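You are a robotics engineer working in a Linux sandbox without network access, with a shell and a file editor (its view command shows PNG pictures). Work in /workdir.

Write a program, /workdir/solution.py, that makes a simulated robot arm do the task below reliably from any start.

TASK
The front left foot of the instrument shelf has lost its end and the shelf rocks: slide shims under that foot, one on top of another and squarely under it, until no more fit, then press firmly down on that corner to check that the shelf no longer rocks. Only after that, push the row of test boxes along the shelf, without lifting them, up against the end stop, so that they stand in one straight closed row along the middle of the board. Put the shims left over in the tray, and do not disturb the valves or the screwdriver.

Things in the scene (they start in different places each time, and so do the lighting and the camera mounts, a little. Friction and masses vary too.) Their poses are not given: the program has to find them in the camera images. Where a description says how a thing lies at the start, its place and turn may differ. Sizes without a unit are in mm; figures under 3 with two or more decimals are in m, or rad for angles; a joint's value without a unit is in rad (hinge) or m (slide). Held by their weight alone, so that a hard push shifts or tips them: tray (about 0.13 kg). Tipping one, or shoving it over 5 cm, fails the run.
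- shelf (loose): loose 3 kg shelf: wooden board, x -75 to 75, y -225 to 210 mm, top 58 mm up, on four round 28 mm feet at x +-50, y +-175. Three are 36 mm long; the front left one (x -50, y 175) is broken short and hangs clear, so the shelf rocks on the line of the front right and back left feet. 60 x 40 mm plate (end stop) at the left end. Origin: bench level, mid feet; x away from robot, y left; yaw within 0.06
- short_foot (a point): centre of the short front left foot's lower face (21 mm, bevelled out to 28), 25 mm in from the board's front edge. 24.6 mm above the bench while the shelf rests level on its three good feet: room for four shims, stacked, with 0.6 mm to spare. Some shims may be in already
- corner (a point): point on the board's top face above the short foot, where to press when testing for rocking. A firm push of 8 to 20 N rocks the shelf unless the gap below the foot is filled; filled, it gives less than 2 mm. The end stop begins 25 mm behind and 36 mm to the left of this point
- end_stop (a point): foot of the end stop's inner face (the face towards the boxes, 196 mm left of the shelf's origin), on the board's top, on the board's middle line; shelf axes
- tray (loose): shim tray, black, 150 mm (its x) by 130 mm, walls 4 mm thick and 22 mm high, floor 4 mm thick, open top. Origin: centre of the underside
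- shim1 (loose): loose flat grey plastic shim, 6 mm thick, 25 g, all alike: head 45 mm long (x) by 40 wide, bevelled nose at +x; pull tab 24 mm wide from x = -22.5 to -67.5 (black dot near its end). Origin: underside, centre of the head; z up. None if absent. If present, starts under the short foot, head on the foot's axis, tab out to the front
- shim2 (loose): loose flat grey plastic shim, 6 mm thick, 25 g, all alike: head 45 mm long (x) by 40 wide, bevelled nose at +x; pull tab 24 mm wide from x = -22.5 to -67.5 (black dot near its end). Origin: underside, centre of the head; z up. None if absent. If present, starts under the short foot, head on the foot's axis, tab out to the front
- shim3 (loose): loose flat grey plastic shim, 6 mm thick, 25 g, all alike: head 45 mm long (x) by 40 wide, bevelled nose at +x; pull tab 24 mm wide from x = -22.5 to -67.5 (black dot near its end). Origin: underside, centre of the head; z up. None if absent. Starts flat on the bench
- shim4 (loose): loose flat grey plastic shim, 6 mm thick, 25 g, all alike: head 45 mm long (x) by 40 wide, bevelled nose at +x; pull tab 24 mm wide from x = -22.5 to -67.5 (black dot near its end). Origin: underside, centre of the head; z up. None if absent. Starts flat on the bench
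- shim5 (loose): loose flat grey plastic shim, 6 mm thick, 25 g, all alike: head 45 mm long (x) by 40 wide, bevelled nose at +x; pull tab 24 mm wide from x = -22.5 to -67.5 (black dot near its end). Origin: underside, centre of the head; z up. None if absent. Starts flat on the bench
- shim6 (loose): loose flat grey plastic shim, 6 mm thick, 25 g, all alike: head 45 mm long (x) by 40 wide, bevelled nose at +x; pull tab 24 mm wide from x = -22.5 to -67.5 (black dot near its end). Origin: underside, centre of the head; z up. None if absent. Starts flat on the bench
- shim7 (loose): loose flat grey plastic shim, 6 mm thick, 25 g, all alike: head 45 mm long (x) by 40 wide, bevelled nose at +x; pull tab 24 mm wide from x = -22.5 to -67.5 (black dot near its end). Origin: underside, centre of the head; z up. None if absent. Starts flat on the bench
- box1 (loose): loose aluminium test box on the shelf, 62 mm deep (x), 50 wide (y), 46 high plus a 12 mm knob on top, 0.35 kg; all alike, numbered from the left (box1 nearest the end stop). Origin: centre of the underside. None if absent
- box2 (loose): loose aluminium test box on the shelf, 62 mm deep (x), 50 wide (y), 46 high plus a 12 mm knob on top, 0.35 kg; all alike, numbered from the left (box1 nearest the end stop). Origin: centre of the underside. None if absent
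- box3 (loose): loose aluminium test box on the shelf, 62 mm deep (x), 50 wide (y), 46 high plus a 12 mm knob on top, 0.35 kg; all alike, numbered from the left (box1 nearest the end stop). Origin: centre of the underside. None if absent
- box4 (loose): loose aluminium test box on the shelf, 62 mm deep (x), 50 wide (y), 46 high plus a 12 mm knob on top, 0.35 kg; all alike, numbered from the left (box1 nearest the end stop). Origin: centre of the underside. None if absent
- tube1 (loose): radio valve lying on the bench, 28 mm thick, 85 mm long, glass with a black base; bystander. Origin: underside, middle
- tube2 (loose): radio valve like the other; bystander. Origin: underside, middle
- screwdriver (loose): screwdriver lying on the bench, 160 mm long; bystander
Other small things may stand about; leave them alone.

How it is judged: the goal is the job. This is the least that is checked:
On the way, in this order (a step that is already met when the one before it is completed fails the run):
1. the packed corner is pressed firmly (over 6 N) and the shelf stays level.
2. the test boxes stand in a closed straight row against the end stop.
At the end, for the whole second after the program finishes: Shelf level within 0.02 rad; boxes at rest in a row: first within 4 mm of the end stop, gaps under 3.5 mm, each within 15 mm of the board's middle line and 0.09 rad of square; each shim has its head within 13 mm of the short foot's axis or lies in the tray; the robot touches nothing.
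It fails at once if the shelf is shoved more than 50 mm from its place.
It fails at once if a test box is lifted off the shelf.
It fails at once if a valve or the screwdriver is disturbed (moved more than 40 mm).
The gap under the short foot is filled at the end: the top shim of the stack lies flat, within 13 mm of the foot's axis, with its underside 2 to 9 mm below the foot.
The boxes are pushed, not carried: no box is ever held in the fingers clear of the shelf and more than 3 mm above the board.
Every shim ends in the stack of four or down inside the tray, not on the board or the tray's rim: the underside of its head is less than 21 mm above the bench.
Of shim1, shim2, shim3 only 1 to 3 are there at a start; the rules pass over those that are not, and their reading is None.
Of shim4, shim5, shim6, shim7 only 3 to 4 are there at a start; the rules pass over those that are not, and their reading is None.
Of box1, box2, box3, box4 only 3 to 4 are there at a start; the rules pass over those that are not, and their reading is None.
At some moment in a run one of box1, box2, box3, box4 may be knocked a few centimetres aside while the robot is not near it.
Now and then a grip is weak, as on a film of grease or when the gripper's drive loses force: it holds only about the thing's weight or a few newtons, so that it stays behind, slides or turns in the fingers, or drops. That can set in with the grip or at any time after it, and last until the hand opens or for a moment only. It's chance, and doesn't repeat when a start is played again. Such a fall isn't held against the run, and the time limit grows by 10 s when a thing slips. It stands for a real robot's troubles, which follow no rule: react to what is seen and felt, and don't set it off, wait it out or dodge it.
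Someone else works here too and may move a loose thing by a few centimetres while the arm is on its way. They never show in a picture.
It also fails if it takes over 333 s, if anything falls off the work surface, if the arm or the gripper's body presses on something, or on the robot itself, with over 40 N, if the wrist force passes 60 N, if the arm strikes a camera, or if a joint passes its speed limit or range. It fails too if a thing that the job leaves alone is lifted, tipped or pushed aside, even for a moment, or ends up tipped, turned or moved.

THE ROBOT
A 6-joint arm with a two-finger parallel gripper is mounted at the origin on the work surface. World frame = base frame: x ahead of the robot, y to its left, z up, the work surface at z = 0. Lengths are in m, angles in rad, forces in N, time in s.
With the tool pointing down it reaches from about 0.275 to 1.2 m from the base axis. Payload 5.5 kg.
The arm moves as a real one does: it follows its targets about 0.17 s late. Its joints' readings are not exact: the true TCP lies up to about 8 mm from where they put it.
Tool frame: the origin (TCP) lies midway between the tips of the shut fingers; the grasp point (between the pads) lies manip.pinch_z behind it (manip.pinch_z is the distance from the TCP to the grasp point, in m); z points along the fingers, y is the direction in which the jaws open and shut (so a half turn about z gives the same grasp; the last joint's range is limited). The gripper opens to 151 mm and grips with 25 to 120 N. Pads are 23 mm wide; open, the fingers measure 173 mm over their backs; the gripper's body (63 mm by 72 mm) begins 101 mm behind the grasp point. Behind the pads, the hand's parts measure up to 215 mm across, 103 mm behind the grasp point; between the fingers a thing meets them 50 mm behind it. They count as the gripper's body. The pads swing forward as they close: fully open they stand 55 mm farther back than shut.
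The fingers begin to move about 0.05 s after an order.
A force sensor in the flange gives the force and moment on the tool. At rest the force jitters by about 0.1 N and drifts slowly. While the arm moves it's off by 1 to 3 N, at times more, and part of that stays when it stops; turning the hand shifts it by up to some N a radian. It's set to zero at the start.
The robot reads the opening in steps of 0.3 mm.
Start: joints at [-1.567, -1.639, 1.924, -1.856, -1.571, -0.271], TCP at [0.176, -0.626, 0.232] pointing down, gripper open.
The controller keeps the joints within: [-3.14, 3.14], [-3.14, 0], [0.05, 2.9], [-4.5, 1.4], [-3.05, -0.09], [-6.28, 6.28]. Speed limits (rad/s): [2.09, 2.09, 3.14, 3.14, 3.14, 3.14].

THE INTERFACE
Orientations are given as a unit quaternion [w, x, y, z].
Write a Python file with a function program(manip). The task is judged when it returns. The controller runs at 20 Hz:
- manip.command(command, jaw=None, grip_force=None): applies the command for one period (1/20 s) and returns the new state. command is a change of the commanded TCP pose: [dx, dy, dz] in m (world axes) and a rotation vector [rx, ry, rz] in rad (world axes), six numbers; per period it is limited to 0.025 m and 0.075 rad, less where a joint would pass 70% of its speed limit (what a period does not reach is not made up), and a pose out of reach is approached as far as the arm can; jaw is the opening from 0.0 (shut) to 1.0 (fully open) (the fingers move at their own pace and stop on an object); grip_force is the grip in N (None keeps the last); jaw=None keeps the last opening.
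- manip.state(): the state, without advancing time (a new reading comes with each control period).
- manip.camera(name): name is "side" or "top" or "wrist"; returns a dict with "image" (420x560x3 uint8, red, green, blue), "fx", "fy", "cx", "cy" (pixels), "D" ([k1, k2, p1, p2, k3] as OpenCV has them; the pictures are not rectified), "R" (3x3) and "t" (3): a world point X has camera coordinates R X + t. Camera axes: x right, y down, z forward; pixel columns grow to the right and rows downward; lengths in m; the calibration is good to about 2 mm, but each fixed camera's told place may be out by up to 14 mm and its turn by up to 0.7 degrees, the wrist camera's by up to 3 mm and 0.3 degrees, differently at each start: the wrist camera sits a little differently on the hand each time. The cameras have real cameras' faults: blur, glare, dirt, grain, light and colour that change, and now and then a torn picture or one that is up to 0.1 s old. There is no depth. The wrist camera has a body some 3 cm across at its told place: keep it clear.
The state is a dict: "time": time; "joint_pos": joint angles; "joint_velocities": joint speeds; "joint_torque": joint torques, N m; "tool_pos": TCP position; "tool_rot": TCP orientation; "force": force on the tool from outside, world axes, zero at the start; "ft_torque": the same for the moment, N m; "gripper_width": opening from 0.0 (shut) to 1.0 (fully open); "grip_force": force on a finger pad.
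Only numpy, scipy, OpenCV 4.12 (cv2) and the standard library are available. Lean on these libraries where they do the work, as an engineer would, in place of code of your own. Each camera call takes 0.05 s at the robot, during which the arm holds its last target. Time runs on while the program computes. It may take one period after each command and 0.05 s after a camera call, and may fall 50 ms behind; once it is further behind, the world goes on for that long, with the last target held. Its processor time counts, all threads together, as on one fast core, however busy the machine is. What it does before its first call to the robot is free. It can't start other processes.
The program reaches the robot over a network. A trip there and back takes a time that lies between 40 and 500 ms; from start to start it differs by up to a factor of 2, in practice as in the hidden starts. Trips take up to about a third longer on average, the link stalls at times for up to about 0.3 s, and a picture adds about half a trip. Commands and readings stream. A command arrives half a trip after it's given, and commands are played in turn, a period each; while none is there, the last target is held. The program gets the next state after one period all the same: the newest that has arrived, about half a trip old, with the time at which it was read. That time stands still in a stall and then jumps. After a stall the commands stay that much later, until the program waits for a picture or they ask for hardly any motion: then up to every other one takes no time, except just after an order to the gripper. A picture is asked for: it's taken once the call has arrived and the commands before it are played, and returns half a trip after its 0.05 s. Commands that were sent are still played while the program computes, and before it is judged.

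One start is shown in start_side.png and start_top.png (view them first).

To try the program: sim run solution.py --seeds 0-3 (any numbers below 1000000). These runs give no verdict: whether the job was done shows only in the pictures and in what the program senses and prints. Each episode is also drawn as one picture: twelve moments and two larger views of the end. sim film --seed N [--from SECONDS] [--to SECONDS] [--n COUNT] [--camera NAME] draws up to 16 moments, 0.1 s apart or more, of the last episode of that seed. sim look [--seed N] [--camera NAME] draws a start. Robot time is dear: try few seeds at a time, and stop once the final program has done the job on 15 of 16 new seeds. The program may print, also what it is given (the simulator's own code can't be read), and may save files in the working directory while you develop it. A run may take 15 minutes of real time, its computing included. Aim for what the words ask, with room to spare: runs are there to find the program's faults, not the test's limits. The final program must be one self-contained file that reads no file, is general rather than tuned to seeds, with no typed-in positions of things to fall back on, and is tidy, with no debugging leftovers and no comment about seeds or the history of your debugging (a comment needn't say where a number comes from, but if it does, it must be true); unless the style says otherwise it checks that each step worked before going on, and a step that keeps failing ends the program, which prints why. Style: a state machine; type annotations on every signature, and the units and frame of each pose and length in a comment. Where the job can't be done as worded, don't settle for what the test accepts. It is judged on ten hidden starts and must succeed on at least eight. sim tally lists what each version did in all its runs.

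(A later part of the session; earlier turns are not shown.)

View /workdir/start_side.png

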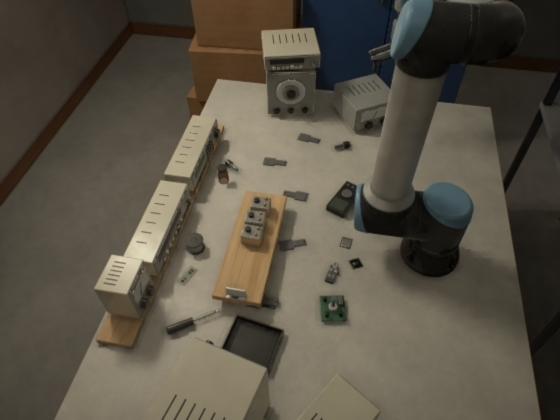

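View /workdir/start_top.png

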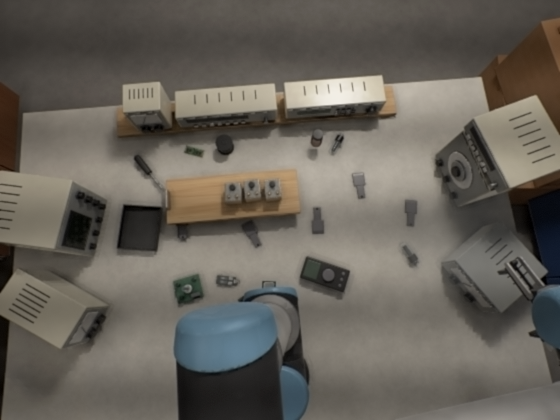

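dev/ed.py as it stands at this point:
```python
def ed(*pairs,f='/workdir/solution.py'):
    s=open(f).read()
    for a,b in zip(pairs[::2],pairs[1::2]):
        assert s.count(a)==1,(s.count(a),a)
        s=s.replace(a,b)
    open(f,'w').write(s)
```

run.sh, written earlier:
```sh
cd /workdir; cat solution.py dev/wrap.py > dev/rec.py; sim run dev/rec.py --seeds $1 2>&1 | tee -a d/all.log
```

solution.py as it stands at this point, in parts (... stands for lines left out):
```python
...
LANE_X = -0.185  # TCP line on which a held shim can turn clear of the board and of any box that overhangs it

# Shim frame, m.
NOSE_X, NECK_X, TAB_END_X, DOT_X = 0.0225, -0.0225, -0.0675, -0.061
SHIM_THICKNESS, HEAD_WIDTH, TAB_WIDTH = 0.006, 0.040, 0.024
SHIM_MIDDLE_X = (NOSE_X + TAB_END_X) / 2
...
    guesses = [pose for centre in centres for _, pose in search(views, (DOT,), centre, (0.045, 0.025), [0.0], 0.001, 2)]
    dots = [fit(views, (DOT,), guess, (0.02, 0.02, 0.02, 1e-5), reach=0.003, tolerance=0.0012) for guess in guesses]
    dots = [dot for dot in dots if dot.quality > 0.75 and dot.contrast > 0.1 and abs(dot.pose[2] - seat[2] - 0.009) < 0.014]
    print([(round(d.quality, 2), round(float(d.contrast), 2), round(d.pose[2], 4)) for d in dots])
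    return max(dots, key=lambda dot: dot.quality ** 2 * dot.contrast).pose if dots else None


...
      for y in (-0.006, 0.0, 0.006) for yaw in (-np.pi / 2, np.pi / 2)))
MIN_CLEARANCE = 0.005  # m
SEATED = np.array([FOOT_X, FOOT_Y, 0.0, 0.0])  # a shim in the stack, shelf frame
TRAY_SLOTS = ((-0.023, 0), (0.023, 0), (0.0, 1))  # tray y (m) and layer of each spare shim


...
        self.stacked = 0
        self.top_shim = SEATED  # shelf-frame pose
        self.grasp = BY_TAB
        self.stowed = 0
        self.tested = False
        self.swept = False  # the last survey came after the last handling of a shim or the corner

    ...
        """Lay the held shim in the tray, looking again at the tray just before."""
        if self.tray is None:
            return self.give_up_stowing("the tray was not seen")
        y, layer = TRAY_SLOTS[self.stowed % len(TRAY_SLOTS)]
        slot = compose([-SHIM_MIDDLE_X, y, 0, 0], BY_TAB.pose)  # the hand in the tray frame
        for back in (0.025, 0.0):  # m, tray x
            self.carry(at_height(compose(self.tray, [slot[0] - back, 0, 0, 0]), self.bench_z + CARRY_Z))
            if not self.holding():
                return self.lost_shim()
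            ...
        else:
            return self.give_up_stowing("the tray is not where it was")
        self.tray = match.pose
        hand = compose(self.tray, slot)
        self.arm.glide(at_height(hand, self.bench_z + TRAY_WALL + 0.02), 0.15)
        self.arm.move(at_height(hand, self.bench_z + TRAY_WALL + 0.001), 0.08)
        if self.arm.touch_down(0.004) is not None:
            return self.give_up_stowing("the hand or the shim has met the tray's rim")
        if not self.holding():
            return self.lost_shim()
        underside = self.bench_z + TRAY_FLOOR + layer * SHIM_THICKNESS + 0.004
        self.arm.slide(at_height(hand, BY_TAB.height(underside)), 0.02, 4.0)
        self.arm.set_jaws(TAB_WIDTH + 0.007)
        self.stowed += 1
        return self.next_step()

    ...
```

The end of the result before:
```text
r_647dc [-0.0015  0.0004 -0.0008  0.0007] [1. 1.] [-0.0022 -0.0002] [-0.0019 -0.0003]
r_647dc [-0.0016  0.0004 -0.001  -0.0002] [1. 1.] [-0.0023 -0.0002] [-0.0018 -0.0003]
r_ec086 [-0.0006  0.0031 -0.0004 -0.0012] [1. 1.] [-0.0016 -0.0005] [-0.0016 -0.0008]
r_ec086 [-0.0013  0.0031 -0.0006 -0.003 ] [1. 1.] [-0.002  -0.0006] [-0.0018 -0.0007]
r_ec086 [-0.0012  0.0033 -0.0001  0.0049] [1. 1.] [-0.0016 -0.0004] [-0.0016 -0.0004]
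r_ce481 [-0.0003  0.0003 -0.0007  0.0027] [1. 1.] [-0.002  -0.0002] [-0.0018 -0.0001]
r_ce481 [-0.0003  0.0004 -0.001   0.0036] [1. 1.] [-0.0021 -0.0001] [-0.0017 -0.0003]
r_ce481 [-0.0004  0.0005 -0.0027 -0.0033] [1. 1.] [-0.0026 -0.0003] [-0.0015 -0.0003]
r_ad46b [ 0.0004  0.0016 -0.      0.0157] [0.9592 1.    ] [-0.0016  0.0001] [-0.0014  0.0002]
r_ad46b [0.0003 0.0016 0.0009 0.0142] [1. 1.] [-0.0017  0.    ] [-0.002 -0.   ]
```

```bash
cd /workdir/dev; python3 - <<'E'
from ed import ed
ed('-0.0675, -0.061','-0.0675, -0.0628',
'TRAY_SLOTS = ((-0.023, 0), (0.023, 0), (0.0, 1))  # tray y (m) and layer of each spare shim','TRAY_SLOTS = (-0.023, 0.023, 0.0)  # m, tray y of a spare shim',
'        self.stowed = 0\n','        self.stowed: list[float] = []  # m, tray y of the shims laid in the tray\n',
'''        y, layer = TRAY_SLOTS[self.stowed % len(TRAY_SLOTS)]
        slot = compose([-SHIM_MIDDLE_X, y, 0, 0], BY_TAB.pose)  # the hand in the tray frame
''','',
'''compose(self.tray, [slot[0] - back, 0, 0, 0])''','''compose(self.tray, [BY_TAB.pose[0] - SHIM_MIDDLE_X - back, 0, 0, 0])''',
'''        hand = compose(self.tray, slot)
''','''        slots = {y: compose(self.tray, [-SHIM_MIDDLE_X, y, 0, 0]) for y in TRAY_SLOTS}  # world poses
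        y = min(slots, key=lambda y: (BY_TAB.clearance(relative(self.shelf, slots[y])) < 0, self.stowed.count(y)))
        layer = sum(abs(y - other) < HEAD_WIDTH for other in self.stowed)
        hand = compose(slots[y], BY_TAB.pose)
''',
'''        underside = self.bench_z + TRAY_FLOOR + layer * SHIM_THICKNESS + 0.004''','''        underside = self.bench_z + TRAY_FLOOR + layer * SHIM_THICKNESS + 0.003''',
'self.stowed += 1','self.stowed.append(y)',
'''    print([(round(d.quality, 2), round(float(d.contrast), 2), round(d.pose[2], 4)) for d in dots])
''','''    print("dots", np.round([(d.quality, d.contrast, d.pose[2]) for d in dots], 4).tolist())
''')
E
bash run.sh 3,8,9,11
```

```text
seed 3: ran (300.16 s, 5.73 s of it while the program computed)
  peaks (forces smoothed over 0.04 s; joint_speed as a share of its limit): {'wrist_N': 20.38, 'joint_speed': 0.61}; upsets: ['tray was moved 25 mm at 10.0 s', 'box3 knocked at 34.4 s']
  printed:
    REC r_ad46b
       7.1 s  shelf [5.395e-01 2.000e-04 7.300e-03 9.800e-03] [1.   0.57 1.   1.   0.62]
       7.1 s  row [[0.003, 0.049, 0.058, 0.004], [-0.003, -0.014, 0.058, -0.056], [0.006, -0.077, 0.058, 0.041]]
       7.1 s  5 loose shims [[0.544, -0.376, 0.007, 0.365], [0.4, -0.328, 0.007, -0.07], [0.515, -0.26, 0.007, 0.253], [0.373, -0.205, 0.007, 3.023], [0.433, -0.024, 0.007, -0.271]] tray [ 0.55176078  0.41203991  0.00731627 -0.16234821]
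      10.9 s  camera [ 0.     -0.0021] [1.  1.  1.  0.1]
      12.7 s  shelf [0.5404 0.0012 0.0033 0.015 ] [1. 1. 0. 0. 0.]
    dots [[1.0, 0.539, 0.002], [1.0, 0.5379, 0.0019], [1.0, 0.5412, 0.002]]
      17.6 s  bench z 0.0040 seen 0.0033
      21.2 s  layers 0.98 -0.0018
      21.2 s  1 shims under the foot, the top one's dot is off by [-0.6  2.7] mm
      26.0 s  close look [ 0.0006 -0.001  -0.      0.0006] [1.   0.97 1.  ] (-0.054, 0.0, 0.0, 0.0)
      31.6 s  bench at shim 0.0001
      33.1 s  gripped 0.0211 34.9 0.00019
      35.1 s  in hand [-0.0003 -0.0005  0.0001  0.011 ] [0.96 1.   1.  ]
      36.8 s  board [ 0.0008 -0.0006 -0.     -0.0051] [1. 1. 0. 0. 0.]
      37.1 s  in hand [-0.0003 -0.0006  0.0003  0.0034] [0.84 1.   0.73]
      40.9 s  inserted, force [-0.5  0.5  0.3] opening 0.0211
      44.8 s  shelf [0.5403 0.0012 0.0032 0.0143] [1. 1. 0. 0. 0.]
    dots [[1.0, 0.5514, 0.008], [1.0, 0.5524, 0.0082], [1.0, 0.5518, 0.008], [1.0, 0.553, 0.0082]]
      44.8 s  layers 2.00 -0.0018
      44.8 s  2 shims under the foot, the top one's dot is off by [-0.4  0.8] mm
      49.8 s  close look [ 0.     -0.0008  0.      0.0004] [1.   0.97 1.  ] (-0.054, 0.0, 0.0, 0.0)
      55.6 s  bench at shim -0.0002
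      57.1 s  gripped 0.0211 34.9 0.00019
      58.6 s  in hand [-0.0001 -0.0004  0.0008  0.0095] [1. 1. 1.]
      61.1 s  board [ 0.0009 -0.0005 -0.     -0.0042] [1. 1. 0. 0. 0.]
      61.4 s  in hand [-0.0002 -0.0005  0.0008  0.0072] [0.84 1.   0.73]
      65.1 s  inserted, force [-0.5  0.1 -0.2] opening 0.0211
      69.1 s  shelf [0.5403 0.0011 0.0032 0.0136] [1. 1. 0. 0. 0.]
    dots [[1.0, 0.5535, 0.014], [1.0, 0.5547, 0.014], [1.0, 0.5555, 0.0142], [1.0, 0.5535, 0.0143]]
      69.1 s  layers 3.02 -0.0018
      69.1 s  3 shims under the foot, the top one's dot is off by [-0.7  0.9] mm
      74.4 s  close look [-0.     -0.0005  0.      0.004 ] [1.   0.95 1.  ] (-0.054, 0.0, 0.0, 0.0)
      80.2 s  bench at shim -0.0001
      81.6 s  gripped 0.0223 23.1 0.00004
      83.1 s  in hand [-0.0002 -0.001   0.0011 -0.0012] [1. 1. 1.]
      86.6 s  board [ 0.0009 -0.0005 -0.     -0.0045] [1. 1. 0. 0. 0.]
      86.9 s  in hand [-0.0004 -0.0013  0.001  -0.0096] [0.84 1.   0.8 ]
      95.7 s  inserted, force [ 0.2  0.3 -0.2] opening 0.0211
      99.7 s  shelf [0.5403 0.0012 0.0031 0.0138] [1. 1. 0. 0. 0.]
    dots [[1.0, 0.555, 0.0203], [1.0, 0.5572, 0.0204], [1.0, 0.5602, 0.0205]]
      99.7 s  layers 4.07 -0.0018
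      99.7 s  4 shims under the foot, the top one's dot is off by [-0.9  0.9] mm
     107.8 s  the corner gives 0.5 mm under 11.1 N
     111.5 s  shelf [ 0.5404 -0.0008  0.0063  0.0113] [1. 1. 1. 1. 1.]
     111.5 s  row [[0.003, 0.049, 0.058, -0.023], [-0.006, -0.002, 0.058, -0.044], [-0.004, -0.052, 0.058, -0.038]]
     111.5 s  boxes: off the middle [ 2.9 -6.3 -4.1] mm, gaps [121.9   0.6   0. ] mm, turned [-0.02 -0.04 -0.04] rad
     114.0 s  box 1 [array([ 0.0008,  0.0006, -0.    ,  0.0197])]
     118.9 s  box 2 [array([ 0.0007, -0.0007, -0.    ,  0.0276])]
     123.3 s  box -1 [array([ 0.0007, -0.0001, -0.    ,  0.0023])]
     131.0 s  push drag 1.8 met True at -0.0003 [ -0.8 -11.1  -1.6]
     134.3 s  shelf [ 0.5402 -0.0009  0.0064  0.0126] [1. 1. 1. 1. 1.]
     134.3 s  row [[0.003, 0.172, 0.058, -0.012], [0.0, 0.122, 0.058, -0.007], [0.0, 0.071, 0.058, -0.011]]
     134.3 s  boxes: off the middle [2.8 0.  0. ] mm, gaps [-0.9  0.3  0.3] mm, turned [-0.01 -0.01 -0.01] rad
     140.4 s  close look [-0.0001  0.0001  0.     -0.0038] [1.   0.92 1.  ] (-0.054, 0.0, 0.0, 0.0)
     146.2 s  bench at shim -0.0003
     147.7 s  gripped 0.0211 35.0 0.00016
     149.2 s  in hand [-0.001  -0.0007 -0.0003  0.0061] [1.   0.86 1.  ]
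     153.9 s  tray Match(pose=array([ 0.53870781,  0.42928118,  0.00731642, -0.15170015]), support=array([0.78481013]), quality=np.float64(0.7848101265822784), seen=0.7053571428571429, contrast=np.float32(1.1760943))
     165.0 s  close look [-0.001  -0.0008  0.      0.0099] [1. 1. 1.] (-0.022500000000000003, 0.0, 0.0, -1.5707963267948966)
     170.9 s  bench at shim -0.0003
     172.5 s  gripped 0.0892 41.7 -0.00004
     172.5 s  the grasp missed or is weak
     176.9 s  close look [-0.0009 -0.0013  0.      0.0009] [0.96 1.   1.  ] (-0.022500000000000003, 0.0, 0.0, -1.5707963267948966)
     182.8 s  bench at shim -0.0003
     184.4 s  gripped 0.0892 41.7 -0.00005
     184.4 s  the grasp missed or is weak
     188.8 s  close look [-0.0009 -0.0015  0.     -0.0023] [0.98 1.   1.  ] (-0.022500000000000003, 0.0, 0.0, -1.5707963267948966)
     194.7 s  bench at shim -0.0003
     196.2 s  gripped 0.0904 9.7 -0.00002
     196.2 s  the grasp missed or is weak
     200.6 s  close look [-0.0012 -0.0012  0.      0.0007] [0.98 1.   1.  ] (-0.022500000000000003, 0.0, 0.0, -1.5707963267948966)
     206.6 s  bench at shim -0.0003
     208.2 s  gripped 0.0892 41.7 -0.00003
     208.2 s  the grasp missed or is weak
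     212.6 s  close look [-0.001  -0.0014  0.      0.0048] [0.96 0.97 1.  ] (-0.022500000000000003, 0.0, 0.0, -1.5707963267948966)
     218.5 s  bench at shim -0.0003
     220.1 s  gripped 0.0892 41.7 -0.00004
     220.1 s  the grasp missed or is weak
     224.5 s  close look [-0.001  -0.0016  0.     -0.    ] [1.   0.97 1.  ] (-0.022500000000000003, 0.0, 0.0, -1.5707963267948966)
     230.6 s  bench at shim -0.0003
     232.2 s  gripped 0.0892 41.7 -0.00004
     232.2 s  the grasp missed or is weak
     236.6 s  close look [-0.0009 -0.0013  0.      0.0044] [0.98 0.97 1.  ] (-0.022500000000000003, 0.0, 0.0, -1.5707963267948966)
     242.7 s  bench at shim -0.0003
     244.3 s  gripped 0.0892 41.7 -0.00003
     244.3 s  the grasp missed or is weak
     251.6 s  close look [-0.002  -0.0004  0.      0.0091] [1.   0.97 1.  ] (-0.022500000000000003, 0.0, 0.0, -1.5707963267948966)
     257.8 s  bench at shim -0.0003
     259.4 s  gripped 0.0892 41.7 -0.00003
     259.4 s  the grasp missed or is weak
     265.3 s  close look [ 0.0001 -0.0014  0.     -0.0139] [1. 1. 1.] (-0.054, 0.0, 0.0, 0.0)
     271.1 s  bench at shim -0.0003
     272.5 s  gripped 0.0211 34.9 0.00015
     274.0 s  in hand [-0.0018 -0.0006 -0.0035 -0.0034] [0.78 0.67 1.  ]
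     278.2 s  tray Match(pose=array([ 0.54527674,  0.42763464,  0.00731715, -0.13617636]), support=array([0.97183099]), quality=np.float64(0.971830985915493), seen=0.6339285714285714, contrast=np.float32(0.86851096))
     290.4 s  shelf [ 0.5394 -0.0014  0.0065  0.0108] [1.   1.   1.   1.   0.88]
     290.4 s  row [[0.003, 0.173, 0.058, 0.003], [0.0, 0.123, 0.058, -0.013], [0.0, 0.072, 0.058, -0.017]]
     290.4 s  0 loose shims [] tray [ 0.53869037  0.43195602  0.00651445 -0.14956271]
     296.7 s  shelf [0.5405 0.0012 0.0027 0.0125] [1. 1. 0. 0. 0.]
    dots [[1.0, 0.5611, 0.0211], [1.0, 0.5624, 0.0209], [1.0, 0.5593, 0.0207]]
     296.7 s  layers 4.13 -0.0018
     296.7 s  4 shims under the foot, the top one's dot is off by [-1.1  0.7] mm
     298.6 s  shelf [ 5.40e-01 -5.00e-04  5.90e-03  1.09e-02] [1. 1. 1. 1. 1.]
     298.6 s  row [[0.003, 0.172, 0.058, -0.005], [-0.0, 0.122, 0.058, -0.004], [-0.0, 0.071, 0.058, -0.009]]
     298.6 s  boxes: off the middle [ 2.5 -0.1 -0.1] mm, gaps [-1.   0.4  0.6] mm, turned [-0.   -0.   -0.01] rad
     298.6 s  done
seed 8: stopped at 343.01 s: out of time (343.01 s, 15.23 s of it while the program computed)
  peaks (forces smoothed over 0.04 s; joint_speed as a share of its limit): {'wrist_N': 25.26, 'joint_speed': 0.49}; upsets: ['box4 knocked at 15.1 s']
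  printed:
    REC r_7f550
       7.6 s  shelf [0.5376 0.0286 0.0029 0.0334] [1. 1. 1. 1. 1.]
       7.6 s  row [[-0.007, 0.045, 0.058, -0.022], [0.008, -0.077, 0.058, -0.055], [-0.003, -0.141, 0.058, -0.018]]
       7.6 s  5 loose shims [[0.465, -0.232, 0.003, 2.812], [0.584, -0.379, 0.003, 0.207], [0.441, -0.345, 0.003, -0.189], [0.442, -0.535, 0.003, 0.006], [0.433, -0.01, 0.003, 0.061]] tray None
      11.6 s  camera [ 0.0003 -0.002 ] [1.  1.  0.3 1. ]
      13.6 s  shelf [0.5382 0.0284 0.0048 0.0353] [1. 1. 0. 0. 0.]
    dots [[1.0, 0.5755, 0.002], [1.0, 0.5751, 0.0018], [1.0, 0.5731, 0.002]]
      19.8 s  bench z 0.0039 seen 0.0048
      23.6 s  layers 0.99 -0.0019
      23.6 s  1 shims under the foot, the top one's dot is off by [-2.1  2.8] mm
      28.8 s  close look [-0.0001 -0.0004  0.     -0.0039] [1. 1. 1.] (-0.054, 0.0, 0.0, 0.0)
      35.4 s  bench at shim 0.0001
      37.0 s  gripped 0.0211 35.0 0.00015
      39.2 s  in hand [ 0.0007 -0.0004 -0.     -0.0047] [1. 1. 1.]
      41.2 s  board [ 0.0003  0.0005  0.     -0.002 ] [1. 1. 0. 0. 0.]
      41.6 s  in hand [ 0.0007 -0.0004 -0.0003 -0.0045] [0.86 1.   0.95]
      45.4 s  inserted, force [-0.7  0.1 -0.3] opening 0.0211
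      49.7 s  shelf [0.5381 0.0284 0.0047 0.0345] [1. 1. 0. 0. 0.]
    dots [[1.0, 0.5277, 0.0078], [1.0, 0.5292, 0.0078], [1.0, 0.5327, 0.0079], [1.0, 0.5278, 0.008]]
      49.7 s  layers 1.98 -0.0019
      49.7 s  2 shims under the foot, the top one's dot is off by [-0.8  0.5] mm
      55.1 s  close look [-0.0003 -0.0009  0.     -0.0159] [1. 1. 1.] (-0.054, 0.0, 0.0, 0.0)
      61.5 s  bench at shim -0.0003
      63.0 s  gripped 0.0211 35.0 0.00015
      64.6 s  in hand [ 0.0005 -0.0007 -0.0011 -0.0067] [1. 1. 1.]
      67.5 s  board [ 0.0004  0.0003  0.     -0.0008] [1. 1. 0. 0. 0.]
      67.9 s  in hand [-0.     -0.0007 -0.0026 -0.0073] [0.84 1.   1.  ]
      73.3 s  inserted, force [-0.3  0.1  1.7] opening 0.0211
      77.5 s  shelf [0.5382 0.0284 0.0046 0.0348] [1. 1. 0. 0. 0.]
    dots [[1.0, 0.655, 0.0024], [1.0, 0.6557, 0.0026], [0.825, 0.2519, 0.0077], [1.0, 0.6548, 0.0025], [0.825, 0.2499, 0.0068]]
      77.5 s  layers 1.09 -0.0019
      77.5 s  1 shims under the foot, the top one's dot is off by [-0.5  0.6] mm
      83.9 s  shelf [0.5379 0.0267 0.003  0.0348] [1. 1. 1. 1. 1.]
      83.9 s  row [[-0.007, 0.045, 0.058, -0.021], [0.011, -0.059, 0.058, -0.1], [-0.001, -0.116, 0.058, -0.043]]
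      83.9 s  3 loose shims [[0.466, -0.234, 0.003, 2.811], [0.585, -0.381, 0.003, 0.207], [0.443, -0.537, 0.003, 0.011]] tray None
      90.6 s  shelf [0.5381 0.0283 0.005  0.0349] [1. 1. 0. 0. 0.]
    dots [[1.0, 0.6498, 0.0027], [1.0, 0.6518, 0.0024], [1.0, 0.6503, 0.0026]]
      90.6 s  layers 1.07 -0.0019
      90.6 s  1 shims under the foot, the top one's dot is off by [-0.6  0.8] mm
      96.2 s  close look [-0.0004  0.0002  0.      0.0033] [1.   0.97 1.  ] (-0.054, 0.0, 0.0, 0.0)
     102.5 s  bench at shim -0.0001
     104.0 s  gripped 0.0211 35.0 0.00014
     105.7 s  in hand [-0.0002 -0.0001 -0.0008  0.0021] [1. 1. 1.]
     109.4 s  board [ 0.0004  0.0005  0.     -0.0013] [1. 1. 0. 0. 0.]
     109.7 s  in hand [ 0.     -0.0003 -0.0004 -0.0009] [0.86 1.   1.  ]
     113.0 s  the shim meets resistance
     114.5 s  inserted, force [-10.9   2.    3.3] opening 0.0211
     118.7 s  shelf [0.5418 0.0282 0.0049 0.0156] [1. 1. 0. 0. 0.]
    dots [[1.0, 0.6154, 0.0146], [1.0, 0.6163, 0.0149], [1.0, 0.6149, 0.0146], [1.0, 0.6129, 0.0148]]
     118.7 s  layers 3.14 -0.0019
     118.7 s  3 shims under the foot, the top one's dot is off by [-11.3   0.9] mm
     133.5 s  shelf [0.5417 0.0283 0.0049 0.0176] [1. 1. 0. 0. 0.]
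    dots [[1.0, 0.6012, 0.0199], [1.0, 0.5999, 0.02], [1.0, 0.6018, 0.02], [1.0, 0.5969, 0.02]]
     133.5 s  layers 3.99 -0.0019
     133.5 s  4 shims under the foot, the top one's dot is off by [-1.1  0.6] mm
     142.2 s  the corner gives 0.4 mm under 11.4 N
     146.0 s  shelf [0.542  0.0276 0.0037 0.0164] [1. 1. 1. 1. 1.]
     146.0 s  row [[-0.007, 0.044, 0.058, -0.012], [0.01, -0.06, 0.058, -0.1], [-0.001, -0.117, 0.058, -0.036]]
     146.0 s  boxes: off the middle [-7.3  9.7 -1.1] mm, gaps [127.1  53.5   7.4] mm, turned [-0.01 -0.1  -0.04] rad
     148.7 s  box 0 [array([ 0.0007, -0.0003,  0.    , -0.0094])]
     153.9 s  box 1 [array([ 0.0008, -0.0008,  0.    , -0.0059])]
     159.2 s  box -1 [array([ 0.0006, -0.0009,  0.    , -0.0084])]
     169.2 s  push drag 2.8 met True at -0.0008 [ -0.1 -11.3  -1.6]
     172.6 s  shelf [0.542  0.0274 0.0036 0.0157] [1.  0.9 1.  1.  1. ]
     172.6 s  row [[-0.001, 0.173, 0.058, 0.002], [-0.001, 0.122, 0.058, -0.002], [-0.002, 0.072, 0.058, -0.002]]
     172.6 s  boxes: off the middle [-0.9 -0.9 -2.4] mm, gaps [-1.6  0.5  0.6] mm, turned [ 0. -0. -0.] rad
     178.1 s  close look [-0.0005  0.0003  0.      0.0027] [0.98 0.97 1.  ] (-0.054, 0.0, 0.0, 0.0)
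     184.4 s  bench at shim -0.0001
     185.9 s  gripped 0.0211 35.0 0.00012
     187.5 s  in hand [-0.     -0.0001 -0.0007 -0.0008] [1. 1. 1.]
     187.5 s  the tray was not seen
     200.3 s  shelf [0.5413 0.0266 0.0029 0.0161] [1. 1. 1. 1. 1.]
     200.3 s  row [[-0.0, 0.174, 0.058, 0.011], [-0.0, 0.123, 0.058, 0.002], [-0.002, 0.073, 0.058, -0.009]]
     200.3 s  2 loose shims [[0.466, -0.234, 0.003, 2.812], [0.431, -0.011, 0.003, 0.025]] tray None
     206.8 s  shelf [0.5415 0.0284 0.0045 0.0166] [1. 1. 0. 0. 0.]
    dots [[1.0, 0.6279, 0.02], [1.0, 0.628, 0.0201], [1.0, 0.6284, 0.0199], [1.0, 0.6278, 0.02]]
     206.8 s  layers 3.98 -0.0019
     206.8 s  4 shims under the foot, the top one's dot is off by [-1.1  0.4] mm
     211.4 s  close look [-0.0001 -0.0007  0.     -0.0065] [1. 1. 1.] (-0.054, 0.0, 0.0, 0.0)
     217.6 s  bench at shim 0.0001
     219.2 s  gripped 0.0211 35.0 0.00014
     221.4 s  in hand [ 0.0007 -0.0004 -0.0002 -0.0035] [1.   1.   0.95]
     221.4 s  the tray was not seen
     232.5 s  shelf [0.5413 0.0265 0.0031 0.0168] [1. 1. 1. 1. 1.]
     232.5 s  row [[0.0, 0.174, 0.058, 0.007], [0.0, 0.123, 0.058, -0.008], [-0.002, 0.072, 0.058, -0.01]]
     232.5 s  2 loose shims [[0.466, -0.234, 0.003, 2.812], [0.433, -0.012, 0.003, 0.027]] tray None
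     239.0 s  shelf [0.5415 0.0284 0.0044 0.0172] [1. 1. 0. 0. 0.]
    dots [[1.0, 0.6087, 0.0199], [1.0, 0.6054, 0.02], [1.0, 0.6056, 0.02], [1.0, 0.6073, 0.0199]]
     239.0 s  layers 3.98 -0.0019
     239.0 s  4 shims under the foot, the top one's dot is off by [-1.   0.5] mm
     243.5 s  close look [-0.0001 -0.0008  0.     -0.0077] [1. 1. 1.] (-0.054, 0.0, 0.0, 0.0)
     249.9 s  bench at shim 0.0001
     251.4 s  gripped 0.0211 35.0 0.00011
     253.6 s  in hand [ 0.0006 -0.0004 -0.0002 -0.0026] [1.   1.   0.95]
     253.6 s  the tray was not seen
     264.5 s  shelf [0.5413 0.0266 0.003  0.0172] [1. 1. 1. 1. 1.]
< truncated lines 210-240 >
...0095] [1. 1. 1.] (-0.054, 0.0, 0.0, 0.0)
seed 9: ran (202.02 s, 5.14 s of it while the program computed)
  peaks (forces smoothed over 0.04 s; joint_speed as a share of its limit): {'wrist_N': 21.37, 'joint_speed': 0.48}; upsets: ['tray was moved 22 mm at 10.8 s', 'box4 knocked at 38.0 s']
  printed:
    REC r_22d61
       7.7 s  shelf [0.5497 0.0351 0.0036 0.0319] [1. 1. 1. 1. 1.]
       7.7 s  row [[-0.002, 0.049, 0.058, -0.067], [-0.008, -0.012, 0.058, -0.043], [-0.003, -0.078, 0.058, -0.063], [0.007, -0.139, 0.058, -0.048]]
       7.7 s  4 loose shims [[0.466, -0.51, 0.004, 0.028], [0.427, -0.361, 0.004, 0.18], [0.52, -0.427, 0.004, -0.061], [0.436, 0.014, 0.004, 0.148]] tray [ 0.42280016  0.38704434  0.00362538 -0.13076102]
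      11.6 s  camera [-0.001   0.0004] [1.  1.  0.1 1. ]
      13.6 s  shelf [0.5482 0.0375 0.0046 0.0349] [1. 1. 0. 0. 0.]
    dots [[1.0, 0.4229, 0.0019], [1.0, 0.4239, 0.002], [1.0, 0.426, 0.002]]
      19.9 s  bench z 0.0039 seen 0.0046
      24.0 s  layers 0.99 -0.0019
      24.0 s  1 shims under the foot, the top one's dot is off by [1.4 1.1] mm
      29.1 s  close look [-0.0002 -0.0004  0.     -0.0028] [0.98 1.   1.  ] (-0.054, 0.0, 0.0, 0.0)
      35.6 s  bench at shim 0.0001
      37.1 s  gripped 0.0211 35.0 0.00019
      39.2 s  in hand [ 0.     -0.0001 -0.      0.0018] [1. 1. 1.]
      41.1 s  board [0.0003 0.0003 0.     0.0004] [1. 1. 0. 0. 0.]
      41.5 s  in hand [ 0.0002 -0.     -0.0001  0.0028] [0.86 0.87 1.  ]
      45.3 s  inserted, force [-0.6 -0.3 -0. ] opening 0.0211
      49.5 s  shelf [0.5481 0.0376 0.0043 0.0356] [1. 1. 0. 0. 0.]
    dots [[1.0, 0.4045, 0.0083], [1.0, 0.4048, 0.0084], [1.0, 0.4041, 0.0084], [1.0, 0.4036, 0.0085]]
      49.5 s  layers 2.05 -0.0019
      49.5 s  2 shims under the foot, the top one's dot is off by [-0.3  0.9] mm
      55.1 s  close look [-0.0006  0.0001  0.      0.0015] [1. 1. 1.] (-0.054, 0.0, 0.0, 0.0)
      61.8 s  bench at shim -0.0002
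      63.3 s  gripped 0.0211 35.0 0.00019
      64.9 s  in hand [-0.     -0.0001  0.0006  0.0037] [1. 1. 1.]
      67.9 s  board [ 0.0003  0.0001  0.     -0.0015] [1. 1. 0. 0. 0.]
      68.2 s  in hand [0.0001 0.     0.0002 0.0042] [0.84 0.87 1.  ]
      72.1 s  inserted, force [-0.2 -0.2 -0.4] opening 0.0211
      76.4 s  shelf [0.5481 0.0376 0.0046 0.036 ] [1. 1. 0. 0. 0.]
    dots [[1.0, 0.4046, 0.0141], [0.8, 0.1507, 0.009], [1.0, 0.4055, 0.0142], [1.0, 0.4044, 0.0142], [1.0, 0.4054, 0.0142]]
      76.4 s  layers 3.04 -0.0019
      76.4 s  3 shims under the foot, the top one's dot is off by [-0.6  1.2] mm
      82.1 s  close look [-0.0008 -0.0003  0.     -0.0049] [1. 1. 1.] (-0.054, 0.0, 0.0, 0.0)
      88.8 s  bench at shim -0.0002
      90.3 s  gripped 0.0211 35.0 0.00018
      91.9 s  in hand [-0.      0.0001 -0.0004  0.007 ] [1. 1. 1.]
      95.4 s  board [ 0.0002  0.0001  0.     -0.0012] [1. 1. 0. 0. 0.]
      95.8 s  in hand [-0.0001  0.0001 -0.0006  0.0043] [0.84 0.87 1.  ]
     104.7 s  inserted, force [ 0.1  0.2 -1. ] opening 0.0211
     108.9 s  shelf [0.5482 0.0376 0.0045 0.0358] [1. 1. 0. 0. 0.]
    dots [[0.8, 0.1121, 0.0126], [1.0, 0.4113, 0.0207], [1.0, 0.4135, 0.0208], [1.0, 0.4139, 0.0209]]
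     108.9 s  layers 4.15 -0.0019
     108.9 s  4 shims under the foot, the top one's dot is off by [-0.4  0.9] mm
     117.9 s  the corner gives 0.4 mm under 10.1 N
     121.7 s  shelf [0.5487 0.0359 0.0036 0.0343] [0.92 1.   1.   1.   1.  ]
     121.7 s  row [[-0.002, 0.048, 0.058, -0.073], [-0.008, -0.013, 0.058, -0.055], [-0.005, -0.07, 0.058, -0.155], [-0.034, -0.116, 0.058, -0.17]]
     121.7 s  boxes: off the middle [ -1.8  -7.9  -4.8 -33.6] mm, gaps [122.8  11.2   6.6  -3.5] mm, turned [-0.07 -0.06 -0.16 -0.17] rad
     124.3 s  box 0 [array([ 0.0003, -0.001 ,  0.    ,  0.0054])]
     129.2 s  box 1 [array([ 0.0001, -0.0012,  0.    ,  0.0064])]
     134.3 s  box 2 [array([ 0.    , -0.0016,  0.    , -0.0013])]
     139.4 s  box 3 [array([ 0.0005, -0.0048,  0.    ,  0.0039])]
     145.4 s  box -1 [array([ 0.    , -0.0007,  0.    , -0.0072])]
     154.7 s  push drag 3.1 met True at -0.0011 [ -0.3 -11.2  -2.2]
     158.2 s  shelf [0.5487 0.0358 0.0035 0.0343] [1.  0.9 1.  1.  1. ]
     158.2 s  row [[-0.0, 0.073, 0.058, -0.008], [-0.0, 0.022, 0.058, -0.008]]
     159.6 s  shelf [0.5487 0.0361 0.0034 0.0348] [1.  0.8 1.  1.  1. ]
     159.6 s  row [[-0.001, 0.173, 0.058, -0.008], [-0.001, 0.123, 0.058, -0.013], [-0.0, 0.072, 0.058, -0.001], [-0.0, 0.021, 0.058, -0.011]]
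     159.6 s  boxes: off the middle [-1.  -0.7 -0.5 -0.2] mm, gaps [-2.2  0.6  0.4  0.7] mm, turned [-0.01 -0.01 -0.   -0.01] rad
     165.2 s  close look [-0.0007  0.0001  0.     -0.0035] [1.   0.97 1.  ] (-0.054, 0.0, 0.0, 0.0)
     171.7 s  bench at shim -0.0001
     173.2 s  gripped 0.0211 35.0 0.00018
     174.8 s  in hand [-0.0001  0.0001 -0.0004  0.0067] [1. 1. 1.]
     178.9 s  tray Match(pose=array([ 0.40269139,  0.38013672,  0.00362501, -0.12672643]), support=array([0.75903614]), quality=np.float64(0.7590361445783133), seen=0.7410714285714286, contrast=np.float32(0.41608715))
     191.8 s  shelf [0.5485 0.0355 0.0036 0.0329] [1. 1. 1. 1. 1.]
     191.8 s  row [[-0.001, 0.174, 0.058, -0.027], [-0.0, 0.124, 0.058, -0.025], [0.0, 0.073, 0.058, -0.044], [0.0, 0.022, 0.058, -0.013]]
     191.8 s  0 loose shims [] tray [ 0.40014961  0.37854287  0.00355644 -0.12563195]
     198.4 s  shelf [0.5479 0.0377 0.0039 0.0352] [1. 1. 0. 0. 0.]
    dots [[1.0, 0.4145, 0.0208], [1.0, 0.4162, 0.0207], [1.0, 0.4145, 0.0209], [1.0, 0.4161, 0.0209]]
     198.4 s  layers 4.12 -0.0019
     198.4 s  4 shims under the foot, the top one's dot is off by [-0.2  0.7] mm
     200.4 s  shelf [0.5487 0.0359 0.0039 0.0334] [1.  0.9 1.  1.  1. ]
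     200.4 s  row [[-0.001, 0.173, 0.058, -0.018], [-0.001, 0.123, 0.058, -0.021], [-0.0, 0.072, 0.058, -0.013], [-0.0, 0.021, 0.058, -0.006]]
     200.4 s  boxes: off the middle [-0.7 -0.7 -0.5 -0.1] mm, gaps [-2.3  0.5  0.5  0.9] mm, turned [-0.02 -0.02 -0.01 -0.01] rad
     200.4 s  done
seed 11: stopped at 333.01 s: out of time (333.01 s, 12.74 s of it while the program computed)
  peaks (forces smoothed over 0.04 s; joint_speed as a share of its limit): {'wrist_N': 24.6, 'joint_speed': 0.47}; upsets: ['box4 knocked at 22.5 s']
  printed:
    REC r_758a5
       7.5 s  shelf [ 0.5537 -0.0619  0.0015 -0.0563] [1.   0.92 1.   0.97 0.72]
       7.5 s  row [[-0.008, 0.049, 0.058, -0.054], [-0.009, -0.081, 0.058, -0.009], [0.007, -0.139, 0.058, -0.071]]
       7.5 s  5 loose shims [[0.463, -0.422, 0.001, -0.056], [0.47, -0.499, 0.001, -0.21], [0.432, -0.08, 0.001, -0.087], [0.421, -0.283, 0.001, 2.913], [0.602, -0.379, 0.001, 0.252]] tray None
      11.4 s  camera [0.0016 0.0009] [1.  1.  0.1 1. ]
      13.4 s  shelf [ 0.5564 -0.058   0.0014 -0.0542] [1. 1. 0. 0. 0.]
    dots [[1.0, 0.5265, 0.0001], [1.0, 0.527, 0.0003], [1.0, 0.5275, 0.0003]]
      17.5 s  bench z 0.0039 seen 0.0014
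      20.5 s  layers 0.99 -0.0035
      20.5 s  1 shims under the foot, the top one's dot is off by [3.1 1. ] mm
      25.6 s  close look [-0.0001 -0.0001  0.     -0.0005] [1. 1. 1.] (-0.054, 0.0, 0.0, 0.0)
      31.8 s  bench at shim 0.0000
      33.3 s  gripped 0.0211 34.9 0.00016
      35.2 s  in hand [ 0.0003  0.0001 -0.0025 -0.0092] [1. 1. 1.]
      37.1 s  board [0.0005 0.0006 0.     0.0022] [1. 1. 0. 0. 0.]
      37.5 s  in hand [ 0.0007  0.     -0.0016 -0.0091] [0.92 1.   1.  ]
      41.4 s  inserted, force [ 0.1 -0.4 -0.7] opening 0.0211
      45.7 s  shelf [ 0.5562 -0.0581  0.0015 -0.055 ] [1. 1. 0. 0. 0.]
    dots [[1.0, 0.5406, 0.0067], [1.0, 0.542, 0.0067], [1.0, 0.5384, 0.0065], [1.0, 0.5393, 0.0067]]
      45.7 s  layers 2.06 -0.0035
      45.7 s  2 shims under the foot, the top one's dot is off by [-0.8  0.7] mm
      51.3 s  close look [-0.0005  0.0003  0.      0.0027] [1. 1. 1.] (-0.054, 0.0, 0.0, 0.0)
      57.6 s  bench at shim -0.0000
      59.1 s  gripped 0.0211 35.0 0.00013
      60.7 s  in hand [ 0.0001  0.0002 -0.0022 -0.0048] [1. 1. 1.]
      64.2 s  board [0.0005 0.0006 0.     0.0024] [1. 1. 0. 0. 0.]
      64.6 s  in hand [-0.0001  0.0003 -0.0023 -0.0047] [0.9 1.  1. ]
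      68.4 s  inserted, force [ 0.7  0.3 -0.1] opening 0.0211
      72.6 s  shelf [ 0.5563 -0.058   0.0014 -0.0546] [1. 1. 0. 0. 0.]
    dots [[1.0, 0.5327, 0.0123], [1.0, 0.5314, 0.0122], [1.0, 0.5312, 0.0124], [1.0, 0.5293, 0.0123]]
      72.6 s  layers 2.99 -0.0035
      72.6 s  3 shims under the foot, the top one's dot is off by [-0.4  0.5] mm
      78.1 s  close look [-0.0005  0.      0.     -0.0012] [1.   0.97 1.  ] (-0.054, 0.0, 0.0, 0.0)
      84.5 s  bench at shim -0.0002
      86.0 s  gripped 0.0211 35.0 0.00016
      87.6 s  in hand [ 0.0001  0.0007 -0.0025 -0.0003] [1. 1. 1.]
      90.7 s  board [0.0005 0.0006 0.     0.0024] [1. 1. 0. 0. 0.]
      91.1 s  in hand [ 0.0004  0.0004 -0.0018 -0.0039] [0.9 1.  1. ]
      99.9 s  inserted, force [ 0.3 -0.2 -1.6] opening 0.0211
     104.1 s  shelf [ 0.5563 -0.0579  0.0012 -0.0548] [1. 1. 0. 0. 0.]
    dots [[0.875, 0.2122, 0.0101], [1.0, 0.5, 0.0186], [1.0, 0.5005, 0.0189], [1.0, 0.4996, 0.0188]]
     104.1 s  layers 4.08 -0.0035
     104.1 s  4 shims under the foot, the top one's dot is off by [-0.8  0.3] mm
     114.2 s  the corner gives 0.3 mm under 10.5 N
     118.1 s  shelf [ 0.5562 -0.06    0.0023 -0.0566] [1.   1.   1.   0.87 1.  ]
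     118.1 s  row [[-0.008, 0.048, 0.058, -0.054], [-0.009, -0.081, 0.058, 0.013], [0.054, -0.129, 0.058, 0.181]]
     118.1 s  boxes: off the middle [-8.5 -9.5 54.2] mm, gaps [122.7  79.7  -2.8] mm, turned [-0.05  0.01  0.18] rad
     120.8 s  box 0 [array([ 0.0006, -0.0012, -0.    ,  0.0081])]
     126.1 s  box 1 [array([ 0.0003, -0.002 ,  0.    , -0.0054])]
     131.2 s  box 2 [array([-0.0005, -0.0018, -0.    , -0.0004])]
     138.1 s  box -1 [array([-0.0007, -0.0002, -0.    ,  0.0093])]
     148.4 s  push drag 2.1 met True at -0.0012 [ -1.1 -11.   -2.5]
     151.8 s  shelf [ 0.5559 -0.0601  0.0021 -0.0558] [1.  0.9 1.  1.  1. ]
     151.8 s  row [[-0.001, 0.173, 0.058, 0.002], [-0.001, 0.122, 0.058, -0.002], [-0.001, 0.072, 0.058, -0.003]]
     151.8 s  boxes: off the middle [-1.  -1.1 -0.9] mm, gaps [-1.5  0.2  0.6] mm, turned [ 0. -0. -0.] rad
     157.2 s  close look [-0.0006  0.      0.     -0.0012] [1.   0.97 1.  ] (-0.054, 0.0, 0.0, 0.0)
     164.2 s  bench at shim -0.0002
     165.8 s  gripped 0.0211 35.0 0.00013
     167.5 s  in hand [ 0.0001  0.0006 -0.0027 -0.0011] [1. 1. 1.]
     167.5 s  the tray was not seen
     180.1 s  shelf [ 0.5556 -0.0613  0.0017 -0.0565] [1.   0.98 1.   1.   0.85]
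     180.1 s  row [[-0.001, 0.173, 0.058, 0.009], [-0.001, 0.123, 0.058, -0.0], [-0.001, 0.073, 0.058, -0.003]]
     180.1 s  2 loose shims [[0.434, -0.079, 0.002, -0.11], [0.422, -0.283, 0.002, 2.914]] tray None
     186.4 s  shelf [ 0.556  -0.0578  0.0008 -0.0544] [1. 1. 0. 0. 0.]
    dots [[0.85, 0.2496, 0.0106], [1.0, 0.5178, 0.0186], [1.0, 0.518, 0.0186], [1.0, 0.5202, 0.0187]]
     186.4 s  layers 4.05 -0.0035
     186.4 s  4 shims under the foot, the top one's dot is off by [-0.6  0.4] mm
     190.9 s  close look [-0.0001 -0.0004  0.     -0.0052] [1. 1. 1.] (-0.054, 0.0, 0.0, 0.0)
     197.1 s  bench at shim 0.0000
     198.6 s  gripped 0.0211 34.9 0.00016
     200.5 s  in hand [ 0.0001  0.0002 -0.0027 -0.0088] [1. 1. 1.]
     200.5 s  the tray was not seen
     211.7 s  shelf [ 0.5555 -0.0613  0.0017 -0.0566] [1.   1.   1.   1.   0.77]
     211.7 s  row [[-0.001, 0.174, 0.058, 0.008], [-0.001, 0.123, 0.058, 0.003], [-0.001, 0.073, 0.058, -0.006]]
     211.7 s  2 loose shims [[0.434, -0.08, 0.002, -0.117], [0.422, -0.283, 0.002, 2.91]] tray None
     218.2 s  shelf [ 0.556  -0.0578  0.0009 -0.0544] [1. 1. 0. 0. 0.]
    dots [[0.875, 0.2487, 0.0101], [1.0, 0.5395, 0.0186], [1.0, 0.5393, 0.0187], [1.0, 0.5376, 0.0187]]
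     218.2 s  layers 4.03 -0.0035
     218.2 s  4 shims under the foot, the top one's dot is off by [-0.5  0.4] mm
     222.8 s  close look [ 0.     -0.0005  0.     -0.0072] [1. 1. 1.] (-0.054, 0.0, 0.0, 0.0)
     228.9 s  bench at shim 0.0001
     230.4 s  gripped 0.0211 34.9 0.00013
     232.6 s  in hand [ 0.0001  0.0002 -0.0028 -0.0084] [1. 1. 1.]
     232.6 s  the tray was not seen
     243.5 s  shelf [ 0.5556 -0.0613  0.002  -0.0567] [1.   1.   1.   1.   0.77]
     243.5 s  row [[-0.001, 0.173, 0.058, 0.009], [-0.001, 0.123, 0.058, -0.003], [-0.001, 0.073, 0.058, -0.006]]
     243.5 s  2 loose shims [[0.434, -0.08, 0.002, -0.117], [0.423, -0.283, 0.002, 2.915]] tray None
     250.0 s  shelf [ 0.556  -0.0578  0.0008 -0.0544] [1. 1. 0. 0. 0.]
    dots [[0.875, 0.244, 0.01], [1.0, 0.5157, 0.0186], [1.0, 0.5156, 0.0187], [1.0, 0.5154, 0.0186]]
     250.0 s  layers 4.04 -0.0035
     250.0 s  4 shims under the foot, the top one's dot is off by [-0.6  0.4] mm
     254.6 s  close look [ 0.     -0.0005  0.     -0.0072] [1. 1. 1.] (-0.054, 0.0, 0.0, 0.0)
     260.7 s  bench at shim 0.0000
     262.2 s  gripped 0.0211 34.9 0.00016
     264.1 s  in hand [ 0.0001  0.0001 -0.0026 -0.0084] [1. 1. 1.]
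     264.1 s  the tray was not seen
     275.1 s  shelf [ 0.5556 -0.0613  0.0018 -0.0568] [1.   1.   1.   1.   0.81]
     275.1 s  row [[-0.001, 0.173, 0.058, 0.007], [-0.001, 0.123, 0.058, -0.0], [-0.001, 0.073, 0.058, -0.005]]
     275.1 s  2 loose shims [[0.434, -0.08, 0.002, -0.118], [0.422, -0.283, 0.002, 2.913]] tray None
     281.6 s  shelf [ 0.556  -0.0578  0.0008 -0.0543] [1. 1. 0. 0. 0.]
    dots [[0.875, 0.2432, 0.0102], [1.0, 0.5067, 0.0185], [1.0, 0.5041, 0.0187], [1.0, 0.5029, 0.0185]]
     281.6 s  layers 4.02 -0.0035
     281.6 s  4 shims under the foot, the top one's dot is off by [-0.5  0.4] mm
     286.1 s  close look [-0.0001 -0.0004  0.     -0.0049] [1. 1. 1.] (-0.054, 0.0, 0.0, 0.0)
     292.1 s  bench at shim 0.0000
     293.6 s  gripped 0.0211 34.9 0.00014
     295.6 s  in hand [ 0.0001  0.0001 -0.0027 -0.0093] [1. 1. 1.]
     295.6 s  the tray was not seen
     306.5 s  shelf [ 0.5555 -0.0613  0.0018 -0.0569] [1.   1.   1.   1.   0.81]
     306.5 s  row [[-0.001, 0.174, 0.058, 0.008], [-0.001, 0.123, 0.058, 0.002], [-0.001, 0.073, 0.058, -0.006]]
     306.5 s  2 loose shims [[0.434, -0.08, 0.002, -0.116], [0.423, -0.283, 0.002, 2.91]] tray None
     313.0 s  shelf [ 0.556  -0.0578  0.0009 -0.0546] [1. 1. 0. 0. 0.]
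    dots [[0.875, 0.2351, 0.0098], [1.0, 0.5205, 0.0185], [1.0, 0.5209, 0.0186], [1.0, 0.5244, 0.0187]]
     313.0 s  layers 4.06 -0.0035
     313.0 s  4 shims under the foot, the top one's dot is off by [-0.6  0.4] mm
     317.6 s  close look [ 0.0001 -0.0006  0.     -0.0076] [1. 1. 1.] (-0.054, 0.0, 0.0, 0.0)
     323.6 s  bench at shim 0.0001
     325.1 s  gripped 0.0211 34.9 0.00015
     327.1 s  in hand [ 0.0001  0.0002 -0.0027 -0.0084] [1. 1. 1.]
     327.1 s  the tray was not seen
seed 3 drawn, picture: /workdir/pics/film_12_3.png
seed 8 drawn, picture: /workdir/pics/film_12_8.png
seed 9 drawn, picture: /workdir/pics/film_12_9.png
seed 11 drawn, picture: /workdir/pics/film_12_11.png
4 run
```

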